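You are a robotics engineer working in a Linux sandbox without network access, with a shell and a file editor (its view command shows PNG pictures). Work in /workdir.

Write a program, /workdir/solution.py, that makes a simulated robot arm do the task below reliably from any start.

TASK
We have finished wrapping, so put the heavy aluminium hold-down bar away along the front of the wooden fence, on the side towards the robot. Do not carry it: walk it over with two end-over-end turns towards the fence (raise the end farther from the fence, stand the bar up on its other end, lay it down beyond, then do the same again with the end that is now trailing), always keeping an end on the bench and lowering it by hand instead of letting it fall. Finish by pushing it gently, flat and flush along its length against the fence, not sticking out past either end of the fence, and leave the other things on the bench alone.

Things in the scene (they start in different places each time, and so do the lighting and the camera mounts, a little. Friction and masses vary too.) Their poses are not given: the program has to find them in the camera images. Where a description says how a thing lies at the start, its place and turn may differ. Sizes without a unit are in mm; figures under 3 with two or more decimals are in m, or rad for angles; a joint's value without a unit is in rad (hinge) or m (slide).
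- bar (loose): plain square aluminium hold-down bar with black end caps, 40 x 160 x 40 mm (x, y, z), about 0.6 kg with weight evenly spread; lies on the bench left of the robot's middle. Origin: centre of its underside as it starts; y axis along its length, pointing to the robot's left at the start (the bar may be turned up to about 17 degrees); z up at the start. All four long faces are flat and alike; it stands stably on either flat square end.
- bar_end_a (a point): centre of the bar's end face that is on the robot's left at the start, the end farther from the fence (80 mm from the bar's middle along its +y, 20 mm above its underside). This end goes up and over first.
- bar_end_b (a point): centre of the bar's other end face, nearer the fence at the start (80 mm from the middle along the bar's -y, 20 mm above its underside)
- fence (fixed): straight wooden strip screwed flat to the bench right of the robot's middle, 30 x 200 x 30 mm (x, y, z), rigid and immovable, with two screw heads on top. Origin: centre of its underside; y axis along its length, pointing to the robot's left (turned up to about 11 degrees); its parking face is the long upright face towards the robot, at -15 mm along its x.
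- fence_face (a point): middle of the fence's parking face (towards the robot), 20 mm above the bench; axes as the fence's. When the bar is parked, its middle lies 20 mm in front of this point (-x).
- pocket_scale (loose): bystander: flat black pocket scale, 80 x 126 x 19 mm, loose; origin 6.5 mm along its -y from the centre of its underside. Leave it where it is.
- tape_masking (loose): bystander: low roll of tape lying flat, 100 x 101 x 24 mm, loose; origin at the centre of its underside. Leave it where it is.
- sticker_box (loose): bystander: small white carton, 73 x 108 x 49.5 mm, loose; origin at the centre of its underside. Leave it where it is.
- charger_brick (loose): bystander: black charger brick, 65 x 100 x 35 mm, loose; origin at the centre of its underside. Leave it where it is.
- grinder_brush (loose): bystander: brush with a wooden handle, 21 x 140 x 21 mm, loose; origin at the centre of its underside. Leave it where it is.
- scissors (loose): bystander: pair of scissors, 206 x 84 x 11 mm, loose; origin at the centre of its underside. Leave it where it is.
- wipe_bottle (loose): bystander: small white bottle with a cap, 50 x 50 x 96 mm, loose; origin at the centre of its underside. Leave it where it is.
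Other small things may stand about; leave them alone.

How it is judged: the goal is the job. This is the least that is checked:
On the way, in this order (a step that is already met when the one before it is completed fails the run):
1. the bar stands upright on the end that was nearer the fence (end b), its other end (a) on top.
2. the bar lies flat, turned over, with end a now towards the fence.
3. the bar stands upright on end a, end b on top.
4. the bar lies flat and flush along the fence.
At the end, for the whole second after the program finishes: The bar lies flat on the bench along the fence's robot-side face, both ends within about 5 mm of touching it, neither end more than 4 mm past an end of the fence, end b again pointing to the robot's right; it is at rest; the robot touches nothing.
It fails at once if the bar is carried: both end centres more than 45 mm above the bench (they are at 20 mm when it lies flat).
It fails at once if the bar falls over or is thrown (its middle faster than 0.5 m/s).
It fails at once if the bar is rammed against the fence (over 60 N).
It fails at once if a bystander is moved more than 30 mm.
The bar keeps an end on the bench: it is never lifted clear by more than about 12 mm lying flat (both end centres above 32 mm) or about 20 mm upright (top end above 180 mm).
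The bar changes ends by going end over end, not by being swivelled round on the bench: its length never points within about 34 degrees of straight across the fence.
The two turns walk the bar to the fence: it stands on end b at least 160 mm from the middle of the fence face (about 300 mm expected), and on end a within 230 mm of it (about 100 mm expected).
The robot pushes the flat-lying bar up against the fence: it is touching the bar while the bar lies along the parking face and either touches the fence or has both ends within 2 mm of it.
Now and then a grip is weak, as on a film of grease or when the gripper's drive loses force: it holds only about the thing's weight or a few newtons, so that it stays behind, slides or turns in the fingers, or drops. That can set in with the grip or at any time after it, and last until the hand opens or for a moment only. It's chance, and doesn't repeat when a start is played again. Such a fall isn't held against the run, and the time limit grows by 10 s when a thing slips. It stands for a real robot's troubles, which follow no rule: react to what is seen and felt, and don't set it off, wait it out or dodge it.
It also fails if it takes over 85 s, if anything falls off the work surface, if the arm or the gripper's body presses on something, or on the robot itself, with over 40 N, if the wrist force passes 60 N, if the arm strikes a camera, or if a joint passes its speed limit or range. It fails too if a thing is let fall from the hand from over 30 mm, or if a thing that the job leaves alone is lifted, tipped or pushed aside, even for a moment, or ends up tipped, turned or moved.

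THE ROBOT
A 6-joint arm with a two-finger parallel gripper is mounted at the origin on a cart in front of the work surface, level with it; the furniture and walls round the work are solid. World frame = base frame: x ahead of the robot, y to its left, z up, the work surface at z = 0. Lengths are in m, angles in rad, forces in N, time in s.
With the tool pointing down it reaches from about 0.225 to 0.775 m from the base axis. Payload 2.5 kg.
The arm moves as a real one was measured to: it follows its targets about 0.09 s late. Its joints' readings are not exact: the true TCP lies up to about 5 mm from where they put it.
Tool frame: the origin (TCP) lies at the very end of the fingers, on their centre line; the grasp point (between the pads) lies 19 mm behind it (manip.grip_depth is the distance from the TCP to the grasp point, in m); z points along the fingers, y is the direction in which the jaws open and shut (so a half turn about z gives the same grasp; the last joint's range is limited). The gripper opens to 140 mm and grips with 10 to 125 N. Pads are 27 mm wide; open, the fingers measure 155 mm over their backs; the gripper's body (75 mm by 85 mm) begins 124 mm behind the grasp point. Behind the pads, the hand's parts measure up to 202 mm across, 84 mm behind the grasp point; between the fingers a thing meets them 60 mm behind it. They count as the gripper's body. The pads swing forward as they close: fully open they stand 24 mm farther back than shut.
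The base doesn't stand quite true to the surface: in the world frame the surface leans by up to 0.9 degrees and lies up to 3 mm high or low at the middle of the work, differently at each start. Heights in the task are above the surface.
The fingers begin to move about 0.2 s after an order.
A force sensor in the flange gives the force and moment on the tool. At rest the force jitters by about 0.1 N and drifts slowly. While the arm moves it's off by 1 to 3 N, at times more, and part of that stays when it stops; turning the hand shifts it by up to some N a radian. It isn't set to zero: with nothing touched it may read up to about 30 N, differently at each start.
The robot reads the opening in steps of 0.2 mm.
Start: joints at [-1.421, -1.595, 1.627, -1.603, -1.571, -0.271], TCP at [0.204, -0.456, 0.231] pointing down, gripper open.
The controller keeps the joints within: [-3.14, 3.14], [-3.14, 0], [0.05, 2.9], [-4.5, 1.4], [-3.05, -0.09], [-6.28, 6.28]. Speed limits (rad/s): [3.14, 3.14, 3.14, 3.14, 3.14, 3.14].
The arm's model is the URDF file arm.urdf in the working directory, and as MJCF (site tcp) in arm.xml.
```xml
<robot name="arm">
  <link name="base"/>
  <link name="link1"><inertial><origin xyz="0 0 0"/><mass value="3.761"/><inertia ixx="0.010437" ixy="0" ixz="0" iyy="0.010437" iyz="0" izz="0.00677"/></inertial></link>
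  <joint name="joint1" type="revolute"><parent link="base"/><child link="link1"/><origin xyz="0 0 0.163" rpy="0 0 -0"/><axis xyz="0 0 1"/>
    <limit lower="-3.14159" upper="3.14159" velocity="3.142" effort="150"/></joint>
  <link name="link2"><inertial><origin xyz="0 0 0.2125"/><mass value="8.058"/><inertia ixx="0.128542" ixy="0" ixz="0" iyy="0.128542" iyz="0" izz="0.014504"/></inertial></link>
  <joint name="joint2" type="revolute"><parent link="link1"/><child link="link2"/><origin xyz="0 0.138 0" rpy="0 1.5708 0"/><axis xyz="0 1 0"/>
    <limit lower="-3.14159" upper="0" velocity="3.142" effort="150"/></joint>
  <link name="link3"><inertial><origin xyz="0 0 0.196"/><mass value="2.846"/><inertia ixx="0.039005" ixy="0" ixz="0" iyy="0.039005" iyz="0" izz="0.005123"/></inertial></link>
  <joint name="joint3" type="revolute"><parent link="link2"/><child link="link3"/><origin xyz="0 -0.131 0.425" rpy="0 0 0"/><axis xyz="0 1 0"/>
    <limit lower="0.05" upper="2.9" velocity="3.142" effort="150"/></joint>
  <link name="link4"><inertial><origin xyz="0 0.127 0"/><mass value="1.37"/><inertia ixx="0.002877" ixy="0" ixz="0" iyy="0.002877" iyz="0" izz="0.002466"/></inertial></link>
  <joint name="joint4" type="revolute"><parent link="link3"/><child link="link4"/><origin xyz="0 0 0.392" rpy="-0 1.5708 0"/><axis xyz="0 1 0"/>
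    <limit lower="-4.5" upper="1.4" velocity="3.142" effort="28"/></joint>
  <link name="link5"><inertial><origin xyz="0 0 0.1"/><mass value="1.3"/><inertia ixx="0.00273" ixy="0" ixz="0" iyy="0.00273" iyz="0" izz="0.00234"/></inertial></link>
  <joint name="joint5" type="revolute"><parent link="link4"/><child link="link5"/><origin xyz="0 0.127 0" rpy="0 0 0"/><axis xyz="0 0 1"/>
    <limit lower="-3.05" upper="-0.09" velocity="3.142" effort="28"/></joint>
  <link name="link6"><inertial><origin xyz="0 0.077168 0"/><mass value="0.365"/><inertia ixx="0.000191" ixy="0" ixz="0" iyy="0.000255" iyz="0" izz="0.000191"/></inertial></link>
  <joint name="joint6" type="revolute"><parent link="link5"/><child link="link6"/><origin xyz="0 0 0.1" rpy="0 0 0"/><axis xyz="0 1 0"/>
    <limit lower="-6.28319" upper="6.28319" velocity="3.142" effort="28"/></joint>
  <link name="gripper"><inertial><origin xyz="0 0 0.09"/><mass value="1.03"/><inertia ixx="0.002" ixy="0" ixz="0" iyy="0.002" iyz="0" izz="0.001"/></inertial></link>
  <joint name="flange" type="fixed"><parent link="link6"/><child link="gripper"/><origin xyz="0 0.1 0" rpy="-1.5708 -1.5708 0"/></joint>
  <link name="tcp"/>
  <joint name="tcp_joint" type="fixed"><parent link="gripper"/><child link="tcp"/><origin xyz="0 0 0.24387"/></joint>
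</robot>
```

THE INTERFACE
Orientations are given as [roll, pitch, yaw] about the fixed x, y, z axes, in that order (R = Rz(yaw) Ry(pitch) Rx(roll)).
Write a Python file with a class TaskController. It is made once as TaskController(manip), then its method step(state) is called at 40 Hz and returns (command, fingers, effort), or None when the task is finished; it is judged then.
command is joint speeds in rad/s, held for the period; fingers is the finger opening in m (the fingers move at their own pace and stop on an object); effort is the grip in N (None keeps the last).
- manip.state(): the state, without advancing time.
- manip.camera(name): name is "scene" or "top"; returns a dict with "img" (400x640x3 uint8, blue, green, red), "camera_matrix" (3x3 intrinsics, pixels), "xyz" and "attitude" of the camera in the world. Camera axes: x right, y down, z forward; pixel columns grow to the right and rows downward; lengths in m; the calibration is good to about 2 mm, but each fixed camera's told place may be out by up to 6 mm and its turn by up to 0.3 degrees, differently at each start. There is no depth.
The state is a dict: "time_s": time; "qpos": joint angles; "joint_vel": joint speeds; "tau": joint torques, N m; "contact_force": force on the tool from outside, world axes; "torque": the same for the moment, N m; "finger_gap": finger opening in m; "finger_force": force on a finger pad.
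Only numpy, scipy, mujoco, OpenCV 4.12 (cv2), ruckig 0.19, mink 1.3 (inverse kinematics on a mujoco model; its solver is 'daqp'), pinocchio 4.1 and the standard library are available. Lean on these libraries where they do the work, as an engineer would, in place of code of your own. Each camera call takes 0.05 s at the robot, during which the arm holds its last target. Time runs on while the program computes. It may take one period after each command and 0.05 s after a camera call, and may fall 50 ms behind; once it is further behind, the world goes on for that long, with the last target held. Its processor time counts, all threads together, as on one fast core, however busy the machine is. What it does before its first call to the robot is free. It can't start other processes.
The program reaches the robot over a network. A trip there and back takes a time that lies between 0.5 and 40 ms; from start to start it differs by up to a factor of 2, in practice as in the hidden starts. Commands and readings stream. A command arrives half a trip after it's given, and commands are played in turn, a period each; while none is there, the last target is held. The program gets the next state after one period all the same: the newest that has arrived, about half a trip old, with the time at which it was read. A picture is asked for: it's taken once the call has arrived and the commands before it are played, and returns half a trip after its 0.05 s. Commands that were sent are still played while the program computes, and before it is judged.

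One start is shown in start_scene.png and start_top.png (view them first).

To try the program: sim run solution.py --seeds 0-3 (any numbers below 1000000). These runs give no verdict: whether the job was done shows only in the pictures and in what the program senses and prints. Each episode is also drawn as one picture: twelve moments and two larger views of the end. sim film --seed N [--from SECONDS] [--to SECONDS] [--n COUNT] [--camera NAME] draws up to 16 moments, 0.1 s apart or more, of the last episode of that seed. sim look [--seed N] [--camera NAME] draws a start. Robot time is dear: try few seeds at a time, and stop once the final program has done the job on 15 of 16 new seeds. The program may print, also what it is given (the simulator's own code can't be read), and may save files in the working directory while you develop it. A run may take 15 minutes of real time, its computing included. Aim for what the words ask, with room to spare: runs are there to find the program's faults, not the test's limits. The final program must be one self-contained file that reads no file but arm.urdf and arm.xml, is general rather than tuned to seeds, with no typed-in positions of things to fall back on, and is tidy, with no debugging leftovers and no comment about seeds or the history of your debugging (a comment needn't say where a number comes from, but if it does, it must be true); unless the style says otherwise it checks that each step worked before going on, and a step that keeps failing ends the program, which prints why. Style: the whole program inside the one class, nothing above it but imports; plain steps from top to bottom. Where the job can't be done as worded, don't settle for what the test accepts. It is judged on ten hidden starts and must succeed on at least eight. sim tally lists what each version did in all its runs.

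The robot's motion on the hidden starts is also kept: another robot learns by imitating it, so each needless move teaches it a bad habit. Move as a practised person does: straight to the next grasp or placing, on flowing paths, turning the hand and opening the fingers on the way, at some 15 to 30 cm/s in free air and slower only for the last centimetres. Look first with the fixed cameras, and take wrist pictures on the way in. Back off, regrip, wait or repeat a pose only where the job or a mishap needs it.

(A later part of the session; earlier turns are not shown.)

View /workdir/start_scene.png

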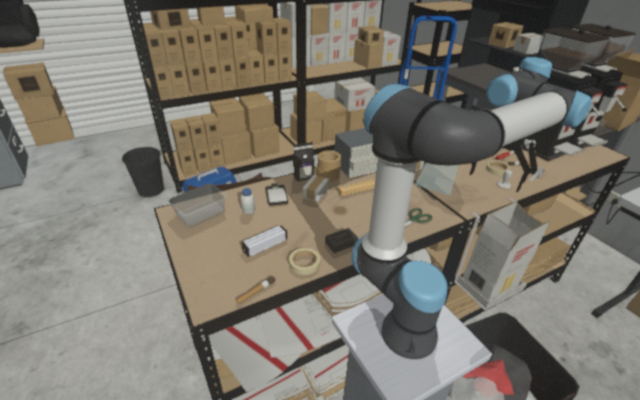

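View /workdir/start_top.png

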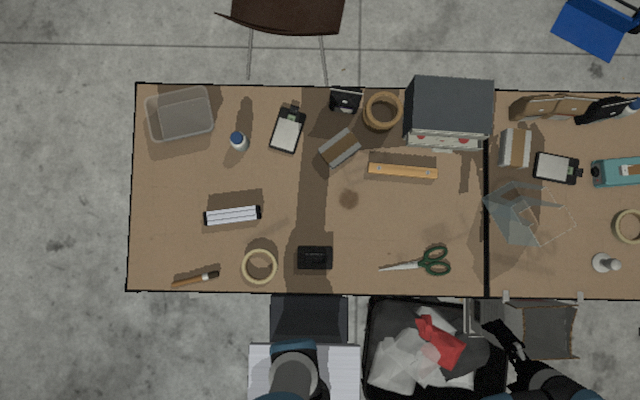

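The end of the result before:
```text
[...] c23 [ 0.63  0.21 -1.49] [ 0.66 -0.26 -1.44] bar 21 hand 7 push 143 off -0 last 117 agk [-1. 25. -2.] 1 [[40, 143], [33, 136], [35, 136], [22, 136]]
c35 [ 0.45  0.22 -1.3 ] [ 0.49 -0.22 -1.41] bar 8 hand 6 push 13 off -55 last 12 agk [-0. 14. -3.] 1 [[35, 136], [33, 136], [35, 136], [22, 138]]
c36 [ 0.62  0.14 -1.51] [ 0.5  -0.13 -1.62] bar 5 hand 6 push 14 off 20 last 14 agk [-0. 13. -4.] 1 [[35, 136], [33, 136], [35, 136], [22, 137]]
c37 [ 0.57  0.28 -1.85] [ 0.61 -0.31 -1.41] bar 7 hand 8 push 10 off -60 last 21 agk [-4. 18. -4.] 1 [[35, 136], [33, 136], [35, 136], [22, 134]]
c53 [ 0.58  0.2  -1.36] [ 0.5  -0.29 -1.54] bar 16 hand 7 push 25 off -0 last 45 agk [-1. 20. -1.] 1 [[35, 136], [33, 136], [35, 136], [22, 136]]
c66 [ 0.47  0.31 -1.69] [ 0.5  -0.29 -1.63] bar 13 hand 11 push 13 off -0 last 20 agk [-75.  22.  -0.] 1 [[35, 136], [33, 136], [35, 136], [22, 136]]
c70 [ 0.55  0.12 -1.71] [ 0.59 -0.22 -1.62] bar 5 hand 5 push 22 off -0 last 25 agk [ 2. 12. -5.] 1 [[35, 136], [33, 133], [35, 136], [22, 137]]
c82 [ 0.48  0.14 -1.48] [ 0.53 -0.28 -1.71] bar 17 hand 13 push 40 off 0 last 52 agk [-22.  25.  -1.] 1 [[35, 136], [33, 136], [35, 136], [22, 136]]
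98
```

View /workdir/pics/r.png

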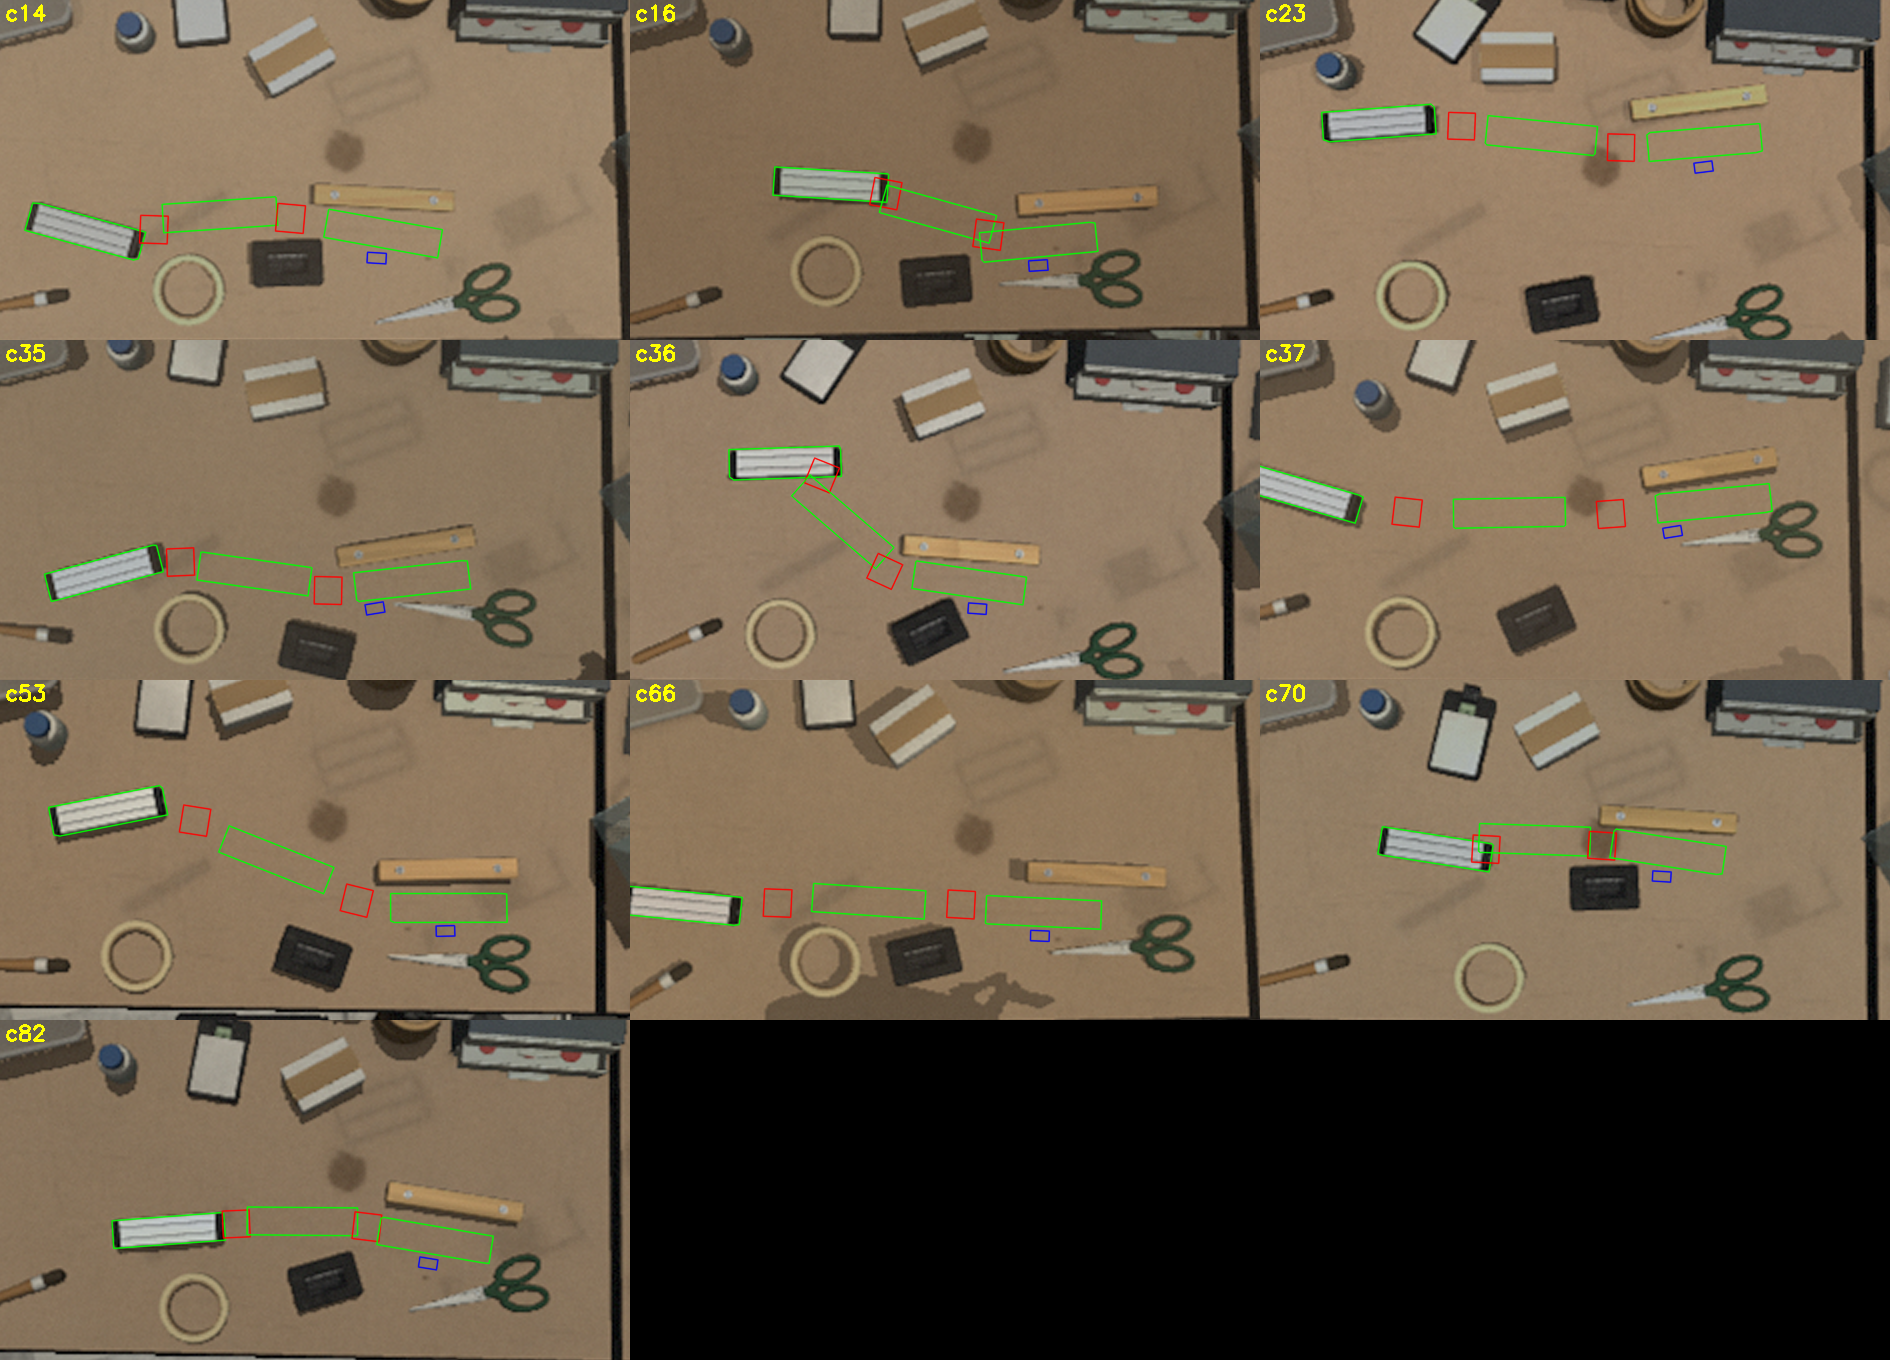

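```bash
cd /workdir && cat solution.py; cat dbg_tail.py; cat diff.py
```

```text
import gc

import cv2
import mink
import mujoco
import numpy as np
import ruckig
from scipy.interpolate import BSpline
from scipy.ndimage import map_coordinates
from scipy.optimize import least_squares
from scipy.spatial.transform import Rotation


class TaskController:
    """Walks the bar end over end to the fence and pushes it flush.

    The walk is four quarter turns (raise, lower, raise, lower), each with its own grip.
    The hand turns with the bar, and the wrist force keeps the bar's foot on the bench.

    station: [x, y, heading] of a resting bar or the fence; the heading is the way the bar walks.
    pitch:   how far the gripped end has swung: 0 trailing, pi/2 on top, pi leading.
    hold:    [the hand's tilt when the bar lies flat, the grasp point's distance from the foot].
    hand:    [x, y, z, heading, lean] of the grasp point; a positive lean puts the wrist ahead.
    All places are as the top camera sees them; self.shift takes them to the robot's frame.
    """

    DT = 0.025
    UP = np.array([0.0, 0.0, 1.0])
    QUARTER = np.pi / 2
    BAR = np.array([0.160, 0.040, 0.040])       # length, width, height
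    FENCE = np.array([0.200, 0.030, 0.030])
    BOTTLE = np.array([0.050, 0.050, 0.096])
    FINGERS = np.array([0.027, 0.015])          # footprint of the shut fingertips
    RUN_UP = 0.007                              # between fingers and bar before a push
    PARKED = 0.035                              # middle of the fence to middle of the parked bar
    GAP = 0.025                                 # left for a finger when the bar is laid by the fence
    ABOVE = 0.034                               # grasp point above the underside of the lying bar
    HOLDS = np.array([[0.61, 0.136], [0.58, 0.136], [0.61, 0.136], [0.39, 0.136]])   # preferred, per quarter
    STANDING = np.radians(6)                    # tilt from which the bar settles gently by itself
    GRIP = 80.0
    PRESS = 4.0                                 # load on the bench beyond the bar's weight
    MAP_ORIGIN, MAP_SIZE = np.array([0.25, -0.55]), np.array([0.6, 1.1])    # the bench within reach
    CELL, FINE_CELL = 0.004, 0.002

    class Failure(Exception):
        pass

    def __init__(self, manip):
        self.manip = manip
        self.arm = mink.Configuration(mujoco.MjModel.from_xml_path("arm.xml"))
        self.tcp_task = mink.FrameTask("tcp", "site", 1.0, 1.0, lm_damping=1e-3)
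        self.state = None
        self.fingers = 0.14
        self.shift = np.zeros(3)
        self.scene_shift = np.zeros(2)
        self.unloaded = []                      # (lean, vertical force) read with an empty hand
        self.tint, self.clutter = {}, {}
        self.script = self.run()
        cv2.setNumThreads(1)
        gc.freeze()                             # a full collection would stall the arm in mid-move

    def step(self, state):
        self.state = state
        try:
            return next(self.script, None)
        except self.Failure as why:
            print("Stopped:", why)
            return None

    # ------------------------------------------------------------------ the job

    def run(self):
        # 1. Look at the bench and lay out the walk.
        self.take_over()
        bar = self.survey()
        self.plan(0, bar)

        # 2. Raise, lower, raise, lower. After a slip, go on from wherever the bar has come to rest.
        done, setbacks = 0, 0
        while done < 4:
            before = done
            done, bar = yield from self.quarter_turn(done, bar)
            setbacks += done <= before
            if setbacks > 4:
                raise self.Failure(f"quarter turn {before + 1} keeps failing")

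        # 3. Push the bar against the fence, slide it along if it sticks out, and check the result.
        for _ in range(5):
            along, gap, skew = self.from_fence(bar)
            if abs(along) > 0.016 and gap < 0.005:
                yield from self.push_along_fence(bar)
                bar = self.see_lying(self.before_fence(0.0, 0.0))
                continue
            touched = yield from self.push_to_fence(bar)
            bar = self.see_lying(self.before_fence(0.0, along))
            along, gap, skew = self.from_fence(bar)
            gap += self.BAR[0] / 2 * abs(skew)
            if touched and gap < 0.004 and abs(along) < 0.019:
                print(f"Parked: widest gap {1e3 * gap:.1f} mm, {1e3 * along:.1f} mm off the fence's middle")
                return
        raise self.Failure("the bar will not lie flush along the fence")

    def quarter_turn(self, k, bar):
        """Grips, makes quarter turn k and lets go. Returns the quarters done and the bar's station."""
        if np.linalg.norm((bar - self.route[k]) * [1, 1, 0.1]) > 0.016:
            self.plan(k, bar)
        target, hold = self.route[k + 1], self.holds[k]
        lowering = k % 2 == 1
        pitch = lowering * self.QUARTER
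        foot = self.foot(k, bar, target, 0.0)

        grasp = self.turn_pose(k, bar, target, hold, 0.0)
        holding = yield from self.grip(grasp)
        if holding:
            if not lowering:
                self.see_held_flat(bar, as_planned=False)
                bar = bar + np.r_[self.hand[:2] - grasp[:2], 0]
            angle = yield from self.swing(
                lambda a: self.turn_pose(k, bar, target, hold, a), self.QUARTER, to_flat=lowering, wary=True)
            foot = self.foot(k, bar, target, angle)
            holding, pitch, bar = yield from self.set_down(foot, pitch + angle, past_upright=lowering)
            if holding and not lowering and angle == pitch == self.QUARTER and self.firm():
                self.learn_from_stand(bar, target, hold)

        if holding:
            done = k - lowering + round(pitch / self.QUARTER)
            yield from self.release({0: 0.060, 2: 0.056, 4: 0.049}.get(done, 0.068))
            return done, bar

        print(f"The bar is not in the hand in quarter turn {k + 1}; looking for it")
        yield from self.stand_back()
        bar, upright = self.see_loose(foot)
        fell_ahead = (bar[:2] - foot) @ self.ahead_of(self.hand[3])[:2] > 0
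        return k - lowering + (1 if upright else 2 * int(fell_ahead)), bar

    def grip(self, grasp):
        """Goes to the grasp, closing on arrival. True if the fingers stop on the bar."""
        if self.hand[2] > 0.2:
            self.fingers = self.BAR[1] + np.clip(self.room_for_hand(grasp[None]).min(), 0.016, 0.036)
            halfway = self.hand + (grasp - self.hand) * [0.5, 0.5, 0, 0.7, 0.4]
            over = self.backed(grasp, 0.07) * [1, 1, 1, 1, 0.6] + [0, 0, 0.07, 0, 0]
            path = [halfway, over, self.backed(grasp, 0.07), grasp]
        elif np.linalg.norm(grasp[:3] - self.hand[:3]) > 0.08 and grasp[2] < 0.1:
            path = [self.backed(self.hand, 0.07), self.backed(grasp, 0.07), grasp]
        else:
            path = [grasp]
        if not (yield from self.move(path, close_at=-0.2)):
            return False

        free, still = self.force(), 0
        for _ in range(40):
            gap = self.state["finger_gap"]
            yield self.servo(self.hand)
            if self.state["finger_gap"] > 0.053:
                free = self.force()
            still = still + 1 if gap < 0.05 and abs(self.state["finger_gap"] - gap) < 0.0005 else 0
            if still == 2:
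                break
        self.unloaded.append((self.hand[4], free[2]))
        return self.holding()

    def swing(self, path, span, to_flat, wary=False):
        """Follows path(angle) with the foot kept lightly on the bench. Returns the angle reached.

        A swing to flat ends when the gripped end is felt to land. Any swing stops if the bar
        is lost or jams; a wary one also stops if the grip weakens or shifts in its first half.
        """
        top_rate, acceleration = 1.0, 2.2
        end = span + 0.3 * to_flat
        gap = self.state["finger_gap"]
        angle = rate = lift = load = 0.0
        recent, stopping = [self.state] * 2, False
        while angle < end and not (stopping and rate <= 0):
            excess = self.pressing() - self.PRESS
            load += (0.25 if excess > load else 0.02) * (excess - load)
            height = self.hand[2]
            if to_flat and (height < 0.022 or (height < 0.075 and self.landed(recent[0]))):
                angle = span
                break
            if to_flat and not self.holding():
                break
            recent = [recent[1], self.state]
            slipping = not self.firm() or abs(self.state["finger_gap"] - gap) > 0.0015
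            astray = abs(lift) > 0.02 or load > 30
            if not stopping and (astray or not self.holding() or (wary and slipping and angle < span / 2)):
                cause = "The bar jams or shifts" if astray else "The grip gives way"
                print(f"{cause} {np.degrees(angle):.0f} degrees into a swing")
                stopping = True

            limit = min(top_rate, np.sqrt(1.6 * acceleration * (end - angle)) + 0.01)
            if to_flat:
                to_go = max(height - max(lift, 0) - self.ABOVE - 0.004, 0)
                limit = min(limit, 0.065 + 15 * to_go, 0.25 if slipping and height < 0.09 else top_rate)
            limit *= 0.0 if stopping else np.clip(1.4 - load / 25, 0.3, 1)
            rate += np.clip(limit - rate, -3 * acceleration * self.DT, acceleration * self.DT)
            angle = min(angle + rate * self.DT, end)
            # The hand gives way to a load, and comes down faster when the foot is going light.
            lift += np.clip(0.0006 * excess + 0.001 * min(excess + 4, 0), -0.012, 0.02) * self.DT
            yield self.servo(path(angle) + [0, 0, lift, 0, 0])

        for _ in range(5):
            yield self.servo(self.hand + [0, 0, 0.0005 * max(self.pressing() - self.PRESS, 0) * self.DT, 0, 0])
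        return min(angle, span)

    def set_down(self, foot, pitch, past_upright):
        """Checks that the held bar rests on a face, and if not swings it onto the nearest one.

        Returns whether it is still held, its pitch and its station.
        """
        ahead = self.ahead_of(self.hand[3])[:2]
        for attempt in range(5):
            if not self.holding():
                return False, pitch, None
            bar = np.r_[foot - self.foot_offset(pitch, past_upright) * ahead, self.hand[3]]
            laid = min(pitch, np.pi - pitch) < 0.01
            if laid and self.hand[2] < 0.052:
                return True, pitch, self.see_held_flat(bar, as_planned=attempt == 0)
            bar, pitch = self.see_held_raised(bar, pitch)
            rest = self.QUARTER * round(pitch / self.QUARTER)
            if abs(pitch - rest) < (self.STANDING if laid or rest == self.QUARTER else np.radians(2)):
                return True, rest, bar

            print(f"The bar is {np.degrees(abs(rest - pitch)):.0f} degrees from resting; setting it down")
            past_upright = pitch > self.QUARTER
            foot = bar[:2] + self.foot_offset(pitch, past_upright) * ahead
            start, to_flat = self.hand, rest != self.QUARTER
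            sense = 1 if past_upright == to_flat else -1
            angle = yield from self.swing(lambda a: self.pivoted(start, foot, sense * a), abs(rest - pitch), to_flat)
            pitch += sense * angle
        raise self.Failure("the bar cannot be brought to rest on a face")

    def learn_from_stand(self, bar, planned, hold):
        """Corrects the bench's height and the camera's lengthways error from a bar just stood up.

        The hand ends higher than planned by their sum; the bar is seen further on by their difference.
        """
        ahead = self.ahead_of(bar[2])
        higher, further = self.hand[2] - hold[1], (bar - planned) @ ahead
        bench, camera = (higher + further) / 2, (higher - further) / 2
        if max(abs(higher), abs(further)) < 0.014:
            self.recalibrate(-0.8 * (bench * self.UP + camera * ahead))

    def release(self, opening):
        self.fingers = opening
        for _ in range(40):
            yield self.servo(self.hand)
            if self.state["finger_gap"] > 0.046:
                self.unloaded.append((self.hand[4], self.force()[2]))
                return
        raise self.Failure("the fingers do not open")

    def stand_back(self):
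        """Opens the hand and takes it up and out of the top camera's view of the bench."""
        self.fingers = 0.06
        clear = np.array([0.37, self.hand[1], 0.22, self.hand[3], 0.0])
        out = self.backed(self.hand, 0.08)
        yield from self.move([out, np.r_[out[:2], max(out[2], 0.22), out[3:]], clear], guarded=False)
        yield from self.wait(0.15)

    def push_to_fence(self, bar):
        spot, room = self.spot_beside(bar)
        to_go = self.from_fence(np.r_[spot, 0])[1] - self.BAR[1] / 2 - self.FINGERS[1] / 2
        return (yield from self.push(spot, room, self.left_of(self.fence[2]), to_go, overrun=0.015))

    def push_along_fence(self, bar):
        spot, room = self.spot_behind(bar)
        along = self.from_fence(bar)[0]
        direction = -np.sign(along) * self.ahead_of(self.fence[2])
        yield from self.push(spot, room, direction, self.RUN_UP + abs(along), overrun=0.0)

    def push(self, spot, room, direction, to_go, overrun):
        """Brings the shut fingers down at a spot, slides the bar with them and withdraws.

        True if the bar was felt to come up against something.
        """
        forward, up = np.r_[direction, 0, 0], np.r_[self.UP, 0, 0]
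        start = np.r_[spot, 0.032 if room > 0.008 else 0.041, self.fence[2], 0]     # higher clears flat things
        path = [start + 0.07 * up, start + 0.04 * up, start]
        if self.hand[2] < 0.1:
            path = [self.hand + max(z - self.hand[2], 0) * up for z in (0.075, 0.105)] + path
        if not (yield from self.move(path, close_at=0.3)):
            raise self.Failure("something is in the way of the fingers beside the bar")

        free, speed, resistance = self.force(), 0.0, 0.0
        while to_go > -overrun and resistance < 8:
            limit = np.clip(3.5 * (to_go - 0.001), 0.008, 0.06) * np.clip(1.5 - resistance / 7, 0.3, 1)
            speed = min(limit, speed + 0.25 * self.DT)
            to_go -= speed * self.DT
            yield self.servo(self.hand + speed * self.DT * forward)
            resistance += 0.6 * ((free - self.force()) @ direction - resistance)

        away = self.hand - np.r_[0.08 * self.left_of(self.fence[2]), 0, 0] + 0.09 * up
        off = self.hand - 0.012 * forward
        yield from self.move([off, off + 0.07 * up, away], guarded=False)
        yield from self.wait(0.1)
        return resistance >= 8

    # ------------------------------------------------------------------ touch

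    def force(self):
        return np.array(self.state["contact_force"])

    def holding(self):
        return 0.030 < self.state["finger_gap"] < 0.046

    def firm(self):
        return self.state["finger_force"] > 0.7 * self.GRIP

    def landed(self, earlier):
< truncated lines 310-612 >
...  bar = seen["top"]
        self.scene_shift = bar[:2] - seen["scene"][:2]

        self.map_things(top, bar)
        return bar

    def map_things(self, top, bar):
        """Maps the signed distance to whatever is not bench, bar or fence, and finds the bottle."""
        blue, green = cv2.split(cv2.GaussianBlur(top["chroma"], (3, 3), 0.7))
        odd = (np.abs(blue) > 0.11) | (green > 0.055) | (top["bright"] > 0.2)
        odd &= ~self.outline(top, self.corners(bar, self.BAR), 3)
        odd &= ~self.outline(top, self.corners(self.fence, self.FENCE), 3)
        _, labels, stats, _ = cv2.connectedComponentsWithStats(odd.astype(np.uint8))
        odd &= stats[labels, cv2.CC_STAT_AREA] >= 20
        outlines, _ = cv2.findContours(odd.astype(np.uint8), cv2.RETR_LIST, cv2.CHAIN_APPROX_SIMPLE)
        solid = odd.astype(np.uint8)
        for contour in outlines:
            if cv2.contourArea(contour) < 1500:
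                cv2.drawContours(solid, [contour], 0, 1, cv2.FILLED)
        taken = np.uint8(self.sample(top, np.float32(solid), self.grid(0.015, self.FINE_CELL)) > 0.5)
        outside, inside = (cv2.distanceTransform(m, cv2.DIST_L2, cv2.DIST_MASK_PRECISE) for m in (1 - taken, taken))
        self.room = self.FINE_CELL * (outside - inside + taken - 0.5)

        # The bottle is the one tall thing near the bar's way; it is known by its blue cap.
        cap = (blue > self.tint["top"][0] + 0.22) & (top["bright"] > -1.0)
        capped = self.sample(top, np.float32(cap), self.grid(self.BOTTLE[2], self.CELL))
        _, _, stats, middles = cv2.connectedComponentsWithStats(np.uint8(capped > 0.5))
        area = stats[:, cv2.CC_STAT_AREA]
        self.bottles = self.MAP_ORIGIN + self.CELL * middles[(area > 20) & (area < 200), ::-1]

    def see_held_flat(self, expected, as_planned):
        """Where the gripped, lying bar is.

        The jaws centre it, which shows the camera's error sideways. After a turn that went
        as planned, a small error lengthways is put down to the camera too.
        """
        ahead = self.ahead_of(expected[2])
        evidence = [self.evidence(self.look("top"))]
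        guesses = [expected + d * ahead for d in np.arange(-0.08, 0.081, 0.005)]
        guess = max(guesses, key=lambda s: self.support(evidence, self.corners(s, self.BAR))
                    - 300 * np.linalg.norm(s - expected))
        bar = self.fit(evidence, lambda s: self.corners(s, self.BAR), guess)

        left = self.left_of(bar[2])
        error = (np.r_[bar[:2] - self.hand[:2], 0] @ left) * left
        further = (bar - expected) @ ahead
        if as_planned and abs(further) < 0.014:
            error += further * ahead
        if np.linalg.norm(error) < 0.02:
            self.recalibrate(error)
        return bar

    def see_held_raised(self, expected, pitch):
        """The station and pitch of the gripped bar standing on its foot."""
        ahead, left = self.ahead_of(expected[2]), self.left_of(expected[2])
        evidence = [self.evidence(self.look(name)) for name in ("top", "scene")]

        def corners(p):
            return self.corners(expected + p[0] * ahead + p[2] * left, self.BAR, pitch + p[1])

        def off_axis(p):
            across = np.sin(pitch + p[1]) * ahead + np.cos(pitch + p[1]) * self.UP
            return (self.hand[:3] - corners(p).mean(axis=0)) @ across

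        # The pads stay near their place across the bar, or they would have lost it.
        usual = off_axis(np.zeros(3))

        def doubt(p):
            return np.array([120 * (off_axis(p) - usual), 30 * p[0], 8 * p[1], 200 * p[2]])

        guesses = [np.array([d - 0.056 * np.sin(pitch) * turn, turn, 0])
                   for turn in np.arange(-0.54, 0.55, 0.06) for d in np.arange(-0.032, 0.033, 0.008)]
        guess = max(guesses, key=lambda p: self.support(evidence, corners(p)) - doubt(p) @ doubt(p))
        found = self.fit(evidence, corners, guess, doubt)
        if abs(pitch + found[1] - self.QUARTER) < self.STANDING:
            found[::2] = self.fit(evidence[:1], lambda p: corners([p[0], self.QUARTER - pitch, p[1]]), found[::2])
        return expected + found[0] * ahead, np.clip(pitch + found[1], 0, np.pi)

    def see_lying(self, expected):
        """Where the lying bar is, the hand being clear of it."""
        evidence = self.evidence(self.look("top"))
        corners = self.corners(expected, self.BAR)
        if self.support([evidence], corners) < 0.7 * self.outline(evidence[0], corners, 0).sum():
            found = self.search(evidence[0], evidence[1] * evidence[2], self.BAR, 85)
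            expected = expected if found is None else found
        return self.fit([evidence], lambda s: self.corners(s, self.BAR), expected)

    def see_loose(self, foot):
        """The station of a bar that left the hand near `foot`, and whether it stands upright."""
        evidence = [self.evidence(self.look(name)) for name in ("top", "scene")]
        top, alike, known = evidence[0]
        lying = self.search(top, alike * known, self.BAR, 85)
        if lying is not None:
            return self.fit(evidence[:1], lambda s: self.corners(s, self.BAR), lying), False

        def corners(station):
            return self.corners(station, self.BAR, self.QUARTER)

        steps = np.arange(-0.048, 0.049, 0.008)
        guess = max((np.r_[foot + [x, y], self.hand[3]] for x in steps for y in steps),
                    key=lambda s: self.support(evidence, corners(s)))
        if self.support(evidence[:1], corners(guess)) < 80:
            raise self.Failure("the bar is lost from sight")
        return self.fit(evidence[:1], corners, guess), True

    def look(self, name):
        """A picture, with its colours taken relative to the bench's so that lighting drops out."""
        view = dict(self.manip.camera(name), name=name)
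        view["axes"] = Rotation.from_euler("xyz", view["attitude"]).as_matrix()
        view["xyz"] = np.array(view["xyz"]) + np.r_[self.scene_shift * (name == "scene"), 0]
        colour = cv2.log(view["img"].astype(np.float32) + 4)
        bench = self.sample(view, colour, self.grid(0.0, 0.012)[7:37, 13:80]).reshape(-1, 3)
        warm = bench[bench[:, 2] - bench[:, 0] > 0.15]
        blue, green, red = cv2.split(colour - np.median(warm if len(warm) else bench, axis=0))
        view["chroma"] = cv2.merge([blue - (green + red) / 2, green - red])
        view["bright"] = (blue + green + red) / 3
        return view

    def tint_of(self, view, station, size):
        return np.median(view["chroma"][self.outline(view, self.corners(station, size * [0.8, 0.6, 1]), 0)], axis=0)

    @staticmethod
    def likeness(view, tint):
        return np.clip(view["chroma"] @ (tint / (tint @ tint)), 0, 1)

    def evidence(self, view):
        """The view, how bar-like each pixel is, and which pixels can be trusted about that.

        Grey or black pixels say nothing where the robot or another thing could be their cause.
        """
        dark = np.clip((-1.0 - view["bright"]) / 0.3, 0, 1)
        alike = np.maximum(self.likeness(view, self.tint[view["name"]]), dark)

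        joint = {name: self.arm.data.body(name).xpos - self.shift
                 for name in ("link1", "link2", "link3", "link4", "link5", "link6")}
        elbow = joint["link2"] + 0.425 * self.arm.data.body("link2").xmat[2::3]
        grasp, back, left = self.hand[:3], self.back_of(self.hand), self.left_of(self.hand[3])
        half = self.state["finger_gap"] / 2
        knuckles = [grasp + 0.09 * back + s * (half + 0.04) * left for s in (-1, 1)]
        tips = [grasp - 0.015 * back + s * half * left for s in (-1, 1)]
        chain = [np.zeros(3), joint["link1"], joint["link2"], elbow, *(joint[f"link{i}"] for i in (3, 4, 5, 6))]
        radii = (0.09, 0.095, 0.062, 0.09, 0.06, 0.07, 0.07)
        limbs = [*zip(chain, chain[1:], radii), *((chain[i], chain[i], 0.085) for i in (5, 6, 7))]
        limbs += [(joint["link6"], grasp + 0.15 * back, 0.055), (*knuckles, 0.03)]
        fingers = [(tip, knuckle, 0.028) for tip, knuckle in zip(tips, knuckles)]

        hidden = self.clutter[view["name"]] | self.capsules(view, limbs)
        hidden |= self.capsules(view, fingers) & (view["bright"] < -0.7)
        return view, alike, 1.0 - (hidden & ((alike > 0.3) | (view["bright"] < -0.9)))

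    def search(self, view, alike, size, spread):
        """The best place on the bench for a lying strip of this size, or None if none fits."""
        plan_view = self.sample(view, alike.astype(np.float32), self.grid(size[2], self.CELL))
        offsets = self.CELL * (np.indices((61, 61)).transpose(1, 2, 0) - 30)
        best, station = 0.4, None
        for heading in np.radians(np.arange(-90 - spread, -89 + spread, 5)):
            axes = np.array([self.ahead_of(heading), self.left_of(heading)])[:, :2]
            outside = (np.abs(offsets @ axes.T) - size[:2] / 2).max(axis=2)
            body, rim = outside < 0, (outside > 0.004) & (outside < 0.016)
            score = cv2.filter2D(plan_view, -1, np.float32(body / body.sum() - rim / rim.sum()))
            cell = np.unravel_index(score.argmax(), score.shape)
            if score[cell] > best:
                best, station = score[cell], np.r_[self.MAP_ORIGIN + self.CELL * np.array(cell), heading]
        return station

    def support(self, evidence, corners):
        """Pixels for, less pixels against, a box with these corners."""
        total = 0.0
        for view, alike, known in evidence:
            hull = cv2.convexHull(self.project(view, corners))
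            x, y, width, height = cv2.boundingRect(np.maximum(hull, 0))
            window = np.s_[y:y + height, x:x + width]
            votes = (2 * alike[window] - 1) * known[window]
            if votes.size:
                inside = cv2.fillConvexPoly(np.zeros(votes.shape, np.uint8), np.int32((hull - [x, y]) * 16), 1, shift=4)
                total += votes[inside > 0].sum()
        return total

    def fit(self, evidence, corners, guess, doubt=lambda p: []):
        """Refines the guess until the outline of corners(guess) matches the pictures."""
        patches = []
        for view, alike, known in evidence:
            rows, cols = np.nonzero(self.outline(view, corners(guess), 5) & (known > 0))
            patches.append((view, np.column_stack([cols, rows]), alike[rows, cols]))

        def mismatch(p):
            terms = [doubt(p), 5 * (p - guess)]
            for view, pixels, alike in patches:
                hull = cv2.convexHull(self.project(view, corners(p)))[:, 0].astype(float)
                edges = np.roll(hull, -1, axis=0) - hull
                inward = edges[:, ::-1] * [-1, 1] / np.linalg.norm(edges, axis=1)[:, None]
                depth = (pixels @ inward.T - (hull * inward).sum(axis=1)).min(axis=1)
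                terms.append(0.5 + 0.5 * np.tanh(depth / 0.8) - alike)
            return np.concatenate(terms)

        return self.minimise(mismatch, guess, 1e-3)

    def outline(self, view, corners, margin):
        hull = cv2.convexHull(self.project(view, corners))
        mask = cv2.fillConvexPoly(np.zeros(view["bright"].shape, np.uint8), np.int32(hull * 16), 1, shift=4)
        return cv2.dilate(mask, np.ones((2 * margin + 1, 2 * margin + 1), np.uint8)) > 0

    def capsules(self, view, parts):
        mask = np.zeros(view["bright"].shape, np.uint8)
        for a, b, radius in parts:
            ends = np.array([a, b])
            depth = max(((ends - view["xyz"]) @ view["axes"][:, 2]).min(), 0.1)
            width = round(2 * radius * view["camera_matrix"][0][0] / depth)
            cv2.line(mask, *self.project(view, ends).round().astype(int).tolist(), 1, width)
        return mask > 0

    def grid(self, height, cell):
        xy = self.MAP_ORIGIN + cell * np.indices(np.int32(self.MAP_SIZE / cell)).transpose(1, 2, 0)
        return np.dstack([xy, np.full(xy.shape[:2], height)])

    def sample(self, view, image, points):
        return cv2.remap(image, self.project(view, points), None, cv2.INTER_LINEAR)

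    @staticmethod
    def project(view, points):
        rays = (points - view["xyz"]) @ view["axes"] @ np.transpose(view["camera_matrix"])
        return (rays[..., :2] / rays[..., 2:]).astype(np.float32)

import pickle as _p
_Base=TaskController
class TaskController(_Base):
    def __init__(s,m):
        super().__init__(m); s.L=[]; s.marks=[]; s.snaps={}
        np.set_printoptions(precision=3,suppress=True,linewidth=200)
    def mark(s,n): s.marks.append((n,s.state['time_s']))
    def look(s,n):
        v=super().look(n); s.snaps['%d%s'%(len(s.snaps),n)]=dict(v={k:v[k] for k in ('img','xyz','attitude','camera_matrix','axes','name')},st=s.state,hand=s.hand,q=s.arm.q,shift=s.shift); return v
    def note(s,c): 
        for k in list(s.snaps)[-2:]: s.snaps[k].setdefault('box',c)
    def see_held_flat(s,e,as_planned):
        r=super().see_held_flat(e,as_planned); s.note(s.corners(r,s.BAR)); print('%.1f flat'%s.state['time_s'],((r-e)*1e3).round(1)[:2],'shift',(s.shift*1e3).round(1),'z %.1f'%(s.hand[2]*1e3)); return r
    def see_held_raised(s,e,p):
        r=super().see_held_raised(e,p); s.note(s.corners(r[0],s.BAR,r[1])); print('%.1f raised'%s.state['time_s'],((r[0]-e)*1e3).round(1)[:2],'pitch %.1f exp %.1f'%(np.degrees(r[1]),np.degrees(p)),'z %.1f'%(s.hand[2]*1e3)); return r
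    def see_lying(s,e):
        r=super().see_lying(e); s.note(s.corners(r,s.BAR)); print('%.1f lying'%s.state['time_s'],(np.array(s.from_fence(r))*[1e3,1e3,57.3]).round(1)); return r
    def see_loose(s,e):
        r=super().see_loose(e); s.note(s.corners(r[0],s.BAR,r[1]*s.QUARTER)); print('%.1f loose'%s.state['time_s'],r); return r
    def grip(s,g): s.mark('grip'); return super().grip(g)
    def swing(s,*a,**k): s.mark('swing'); return super().swing(*a,**k)
    def release(s,g): s.mark('rel'); return super().release(g)
    def push(s,*a,**k): s.mark('push'); return super().push(*a,**k)
    def step(s,st):
        r=super().step(st)
        s.L.append(dict(st,hand=s.hand.copy(),qc=s.arm.q,dz=s.pressing()/1e3,fing=s.fingers))
        if r is None:
            s.snaps['end']=dict(v=dict(s.manip.camera('top')))
            f='/workdir/logs/f%d.pkl'%round(s.fence[0]*1e4); 
            a,b=[np.float32(cv2.GaussianBlur(s.snaps[k]['v']['img'],(3,3),0)) for k in ('0top','end')]
            print(f)
            _p.dump(dict(L=s.L,marks=s.marks,snaps=s.snaps,fence=s.fence,route=s.route),open(f,'wb'))
        return r
import pickle,sys,numpy as np,cv2
ims=[]
for f in sys.argv[1:]:
    d=pickle.load(open(f,'rb')); a=d['snaps']['0top']['v']['img']; b=d['snaps']['end']['v']['img']
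    df=np.clip(128+3*(b.astype(int)-a),0,255).astype(np.uint8)
    im=np.hstack([cv2.resize(x[80:300,150:480],None,fx=1.43,fy=1.43,interpolation=cv2.INTER_CUBIC) for x in (b,df)]); cv2.putText(im,f[-8:-4],(5,20),0,.6,(0,255,255),2); ims.append(im)
if len(ims)%2: ims.append(ims[0]*0)
cv2.imwrite('pics/d.png',np.vstack([np.hstack(ims[i:i+2]) for i in range(0,len(ims),2)]))
```

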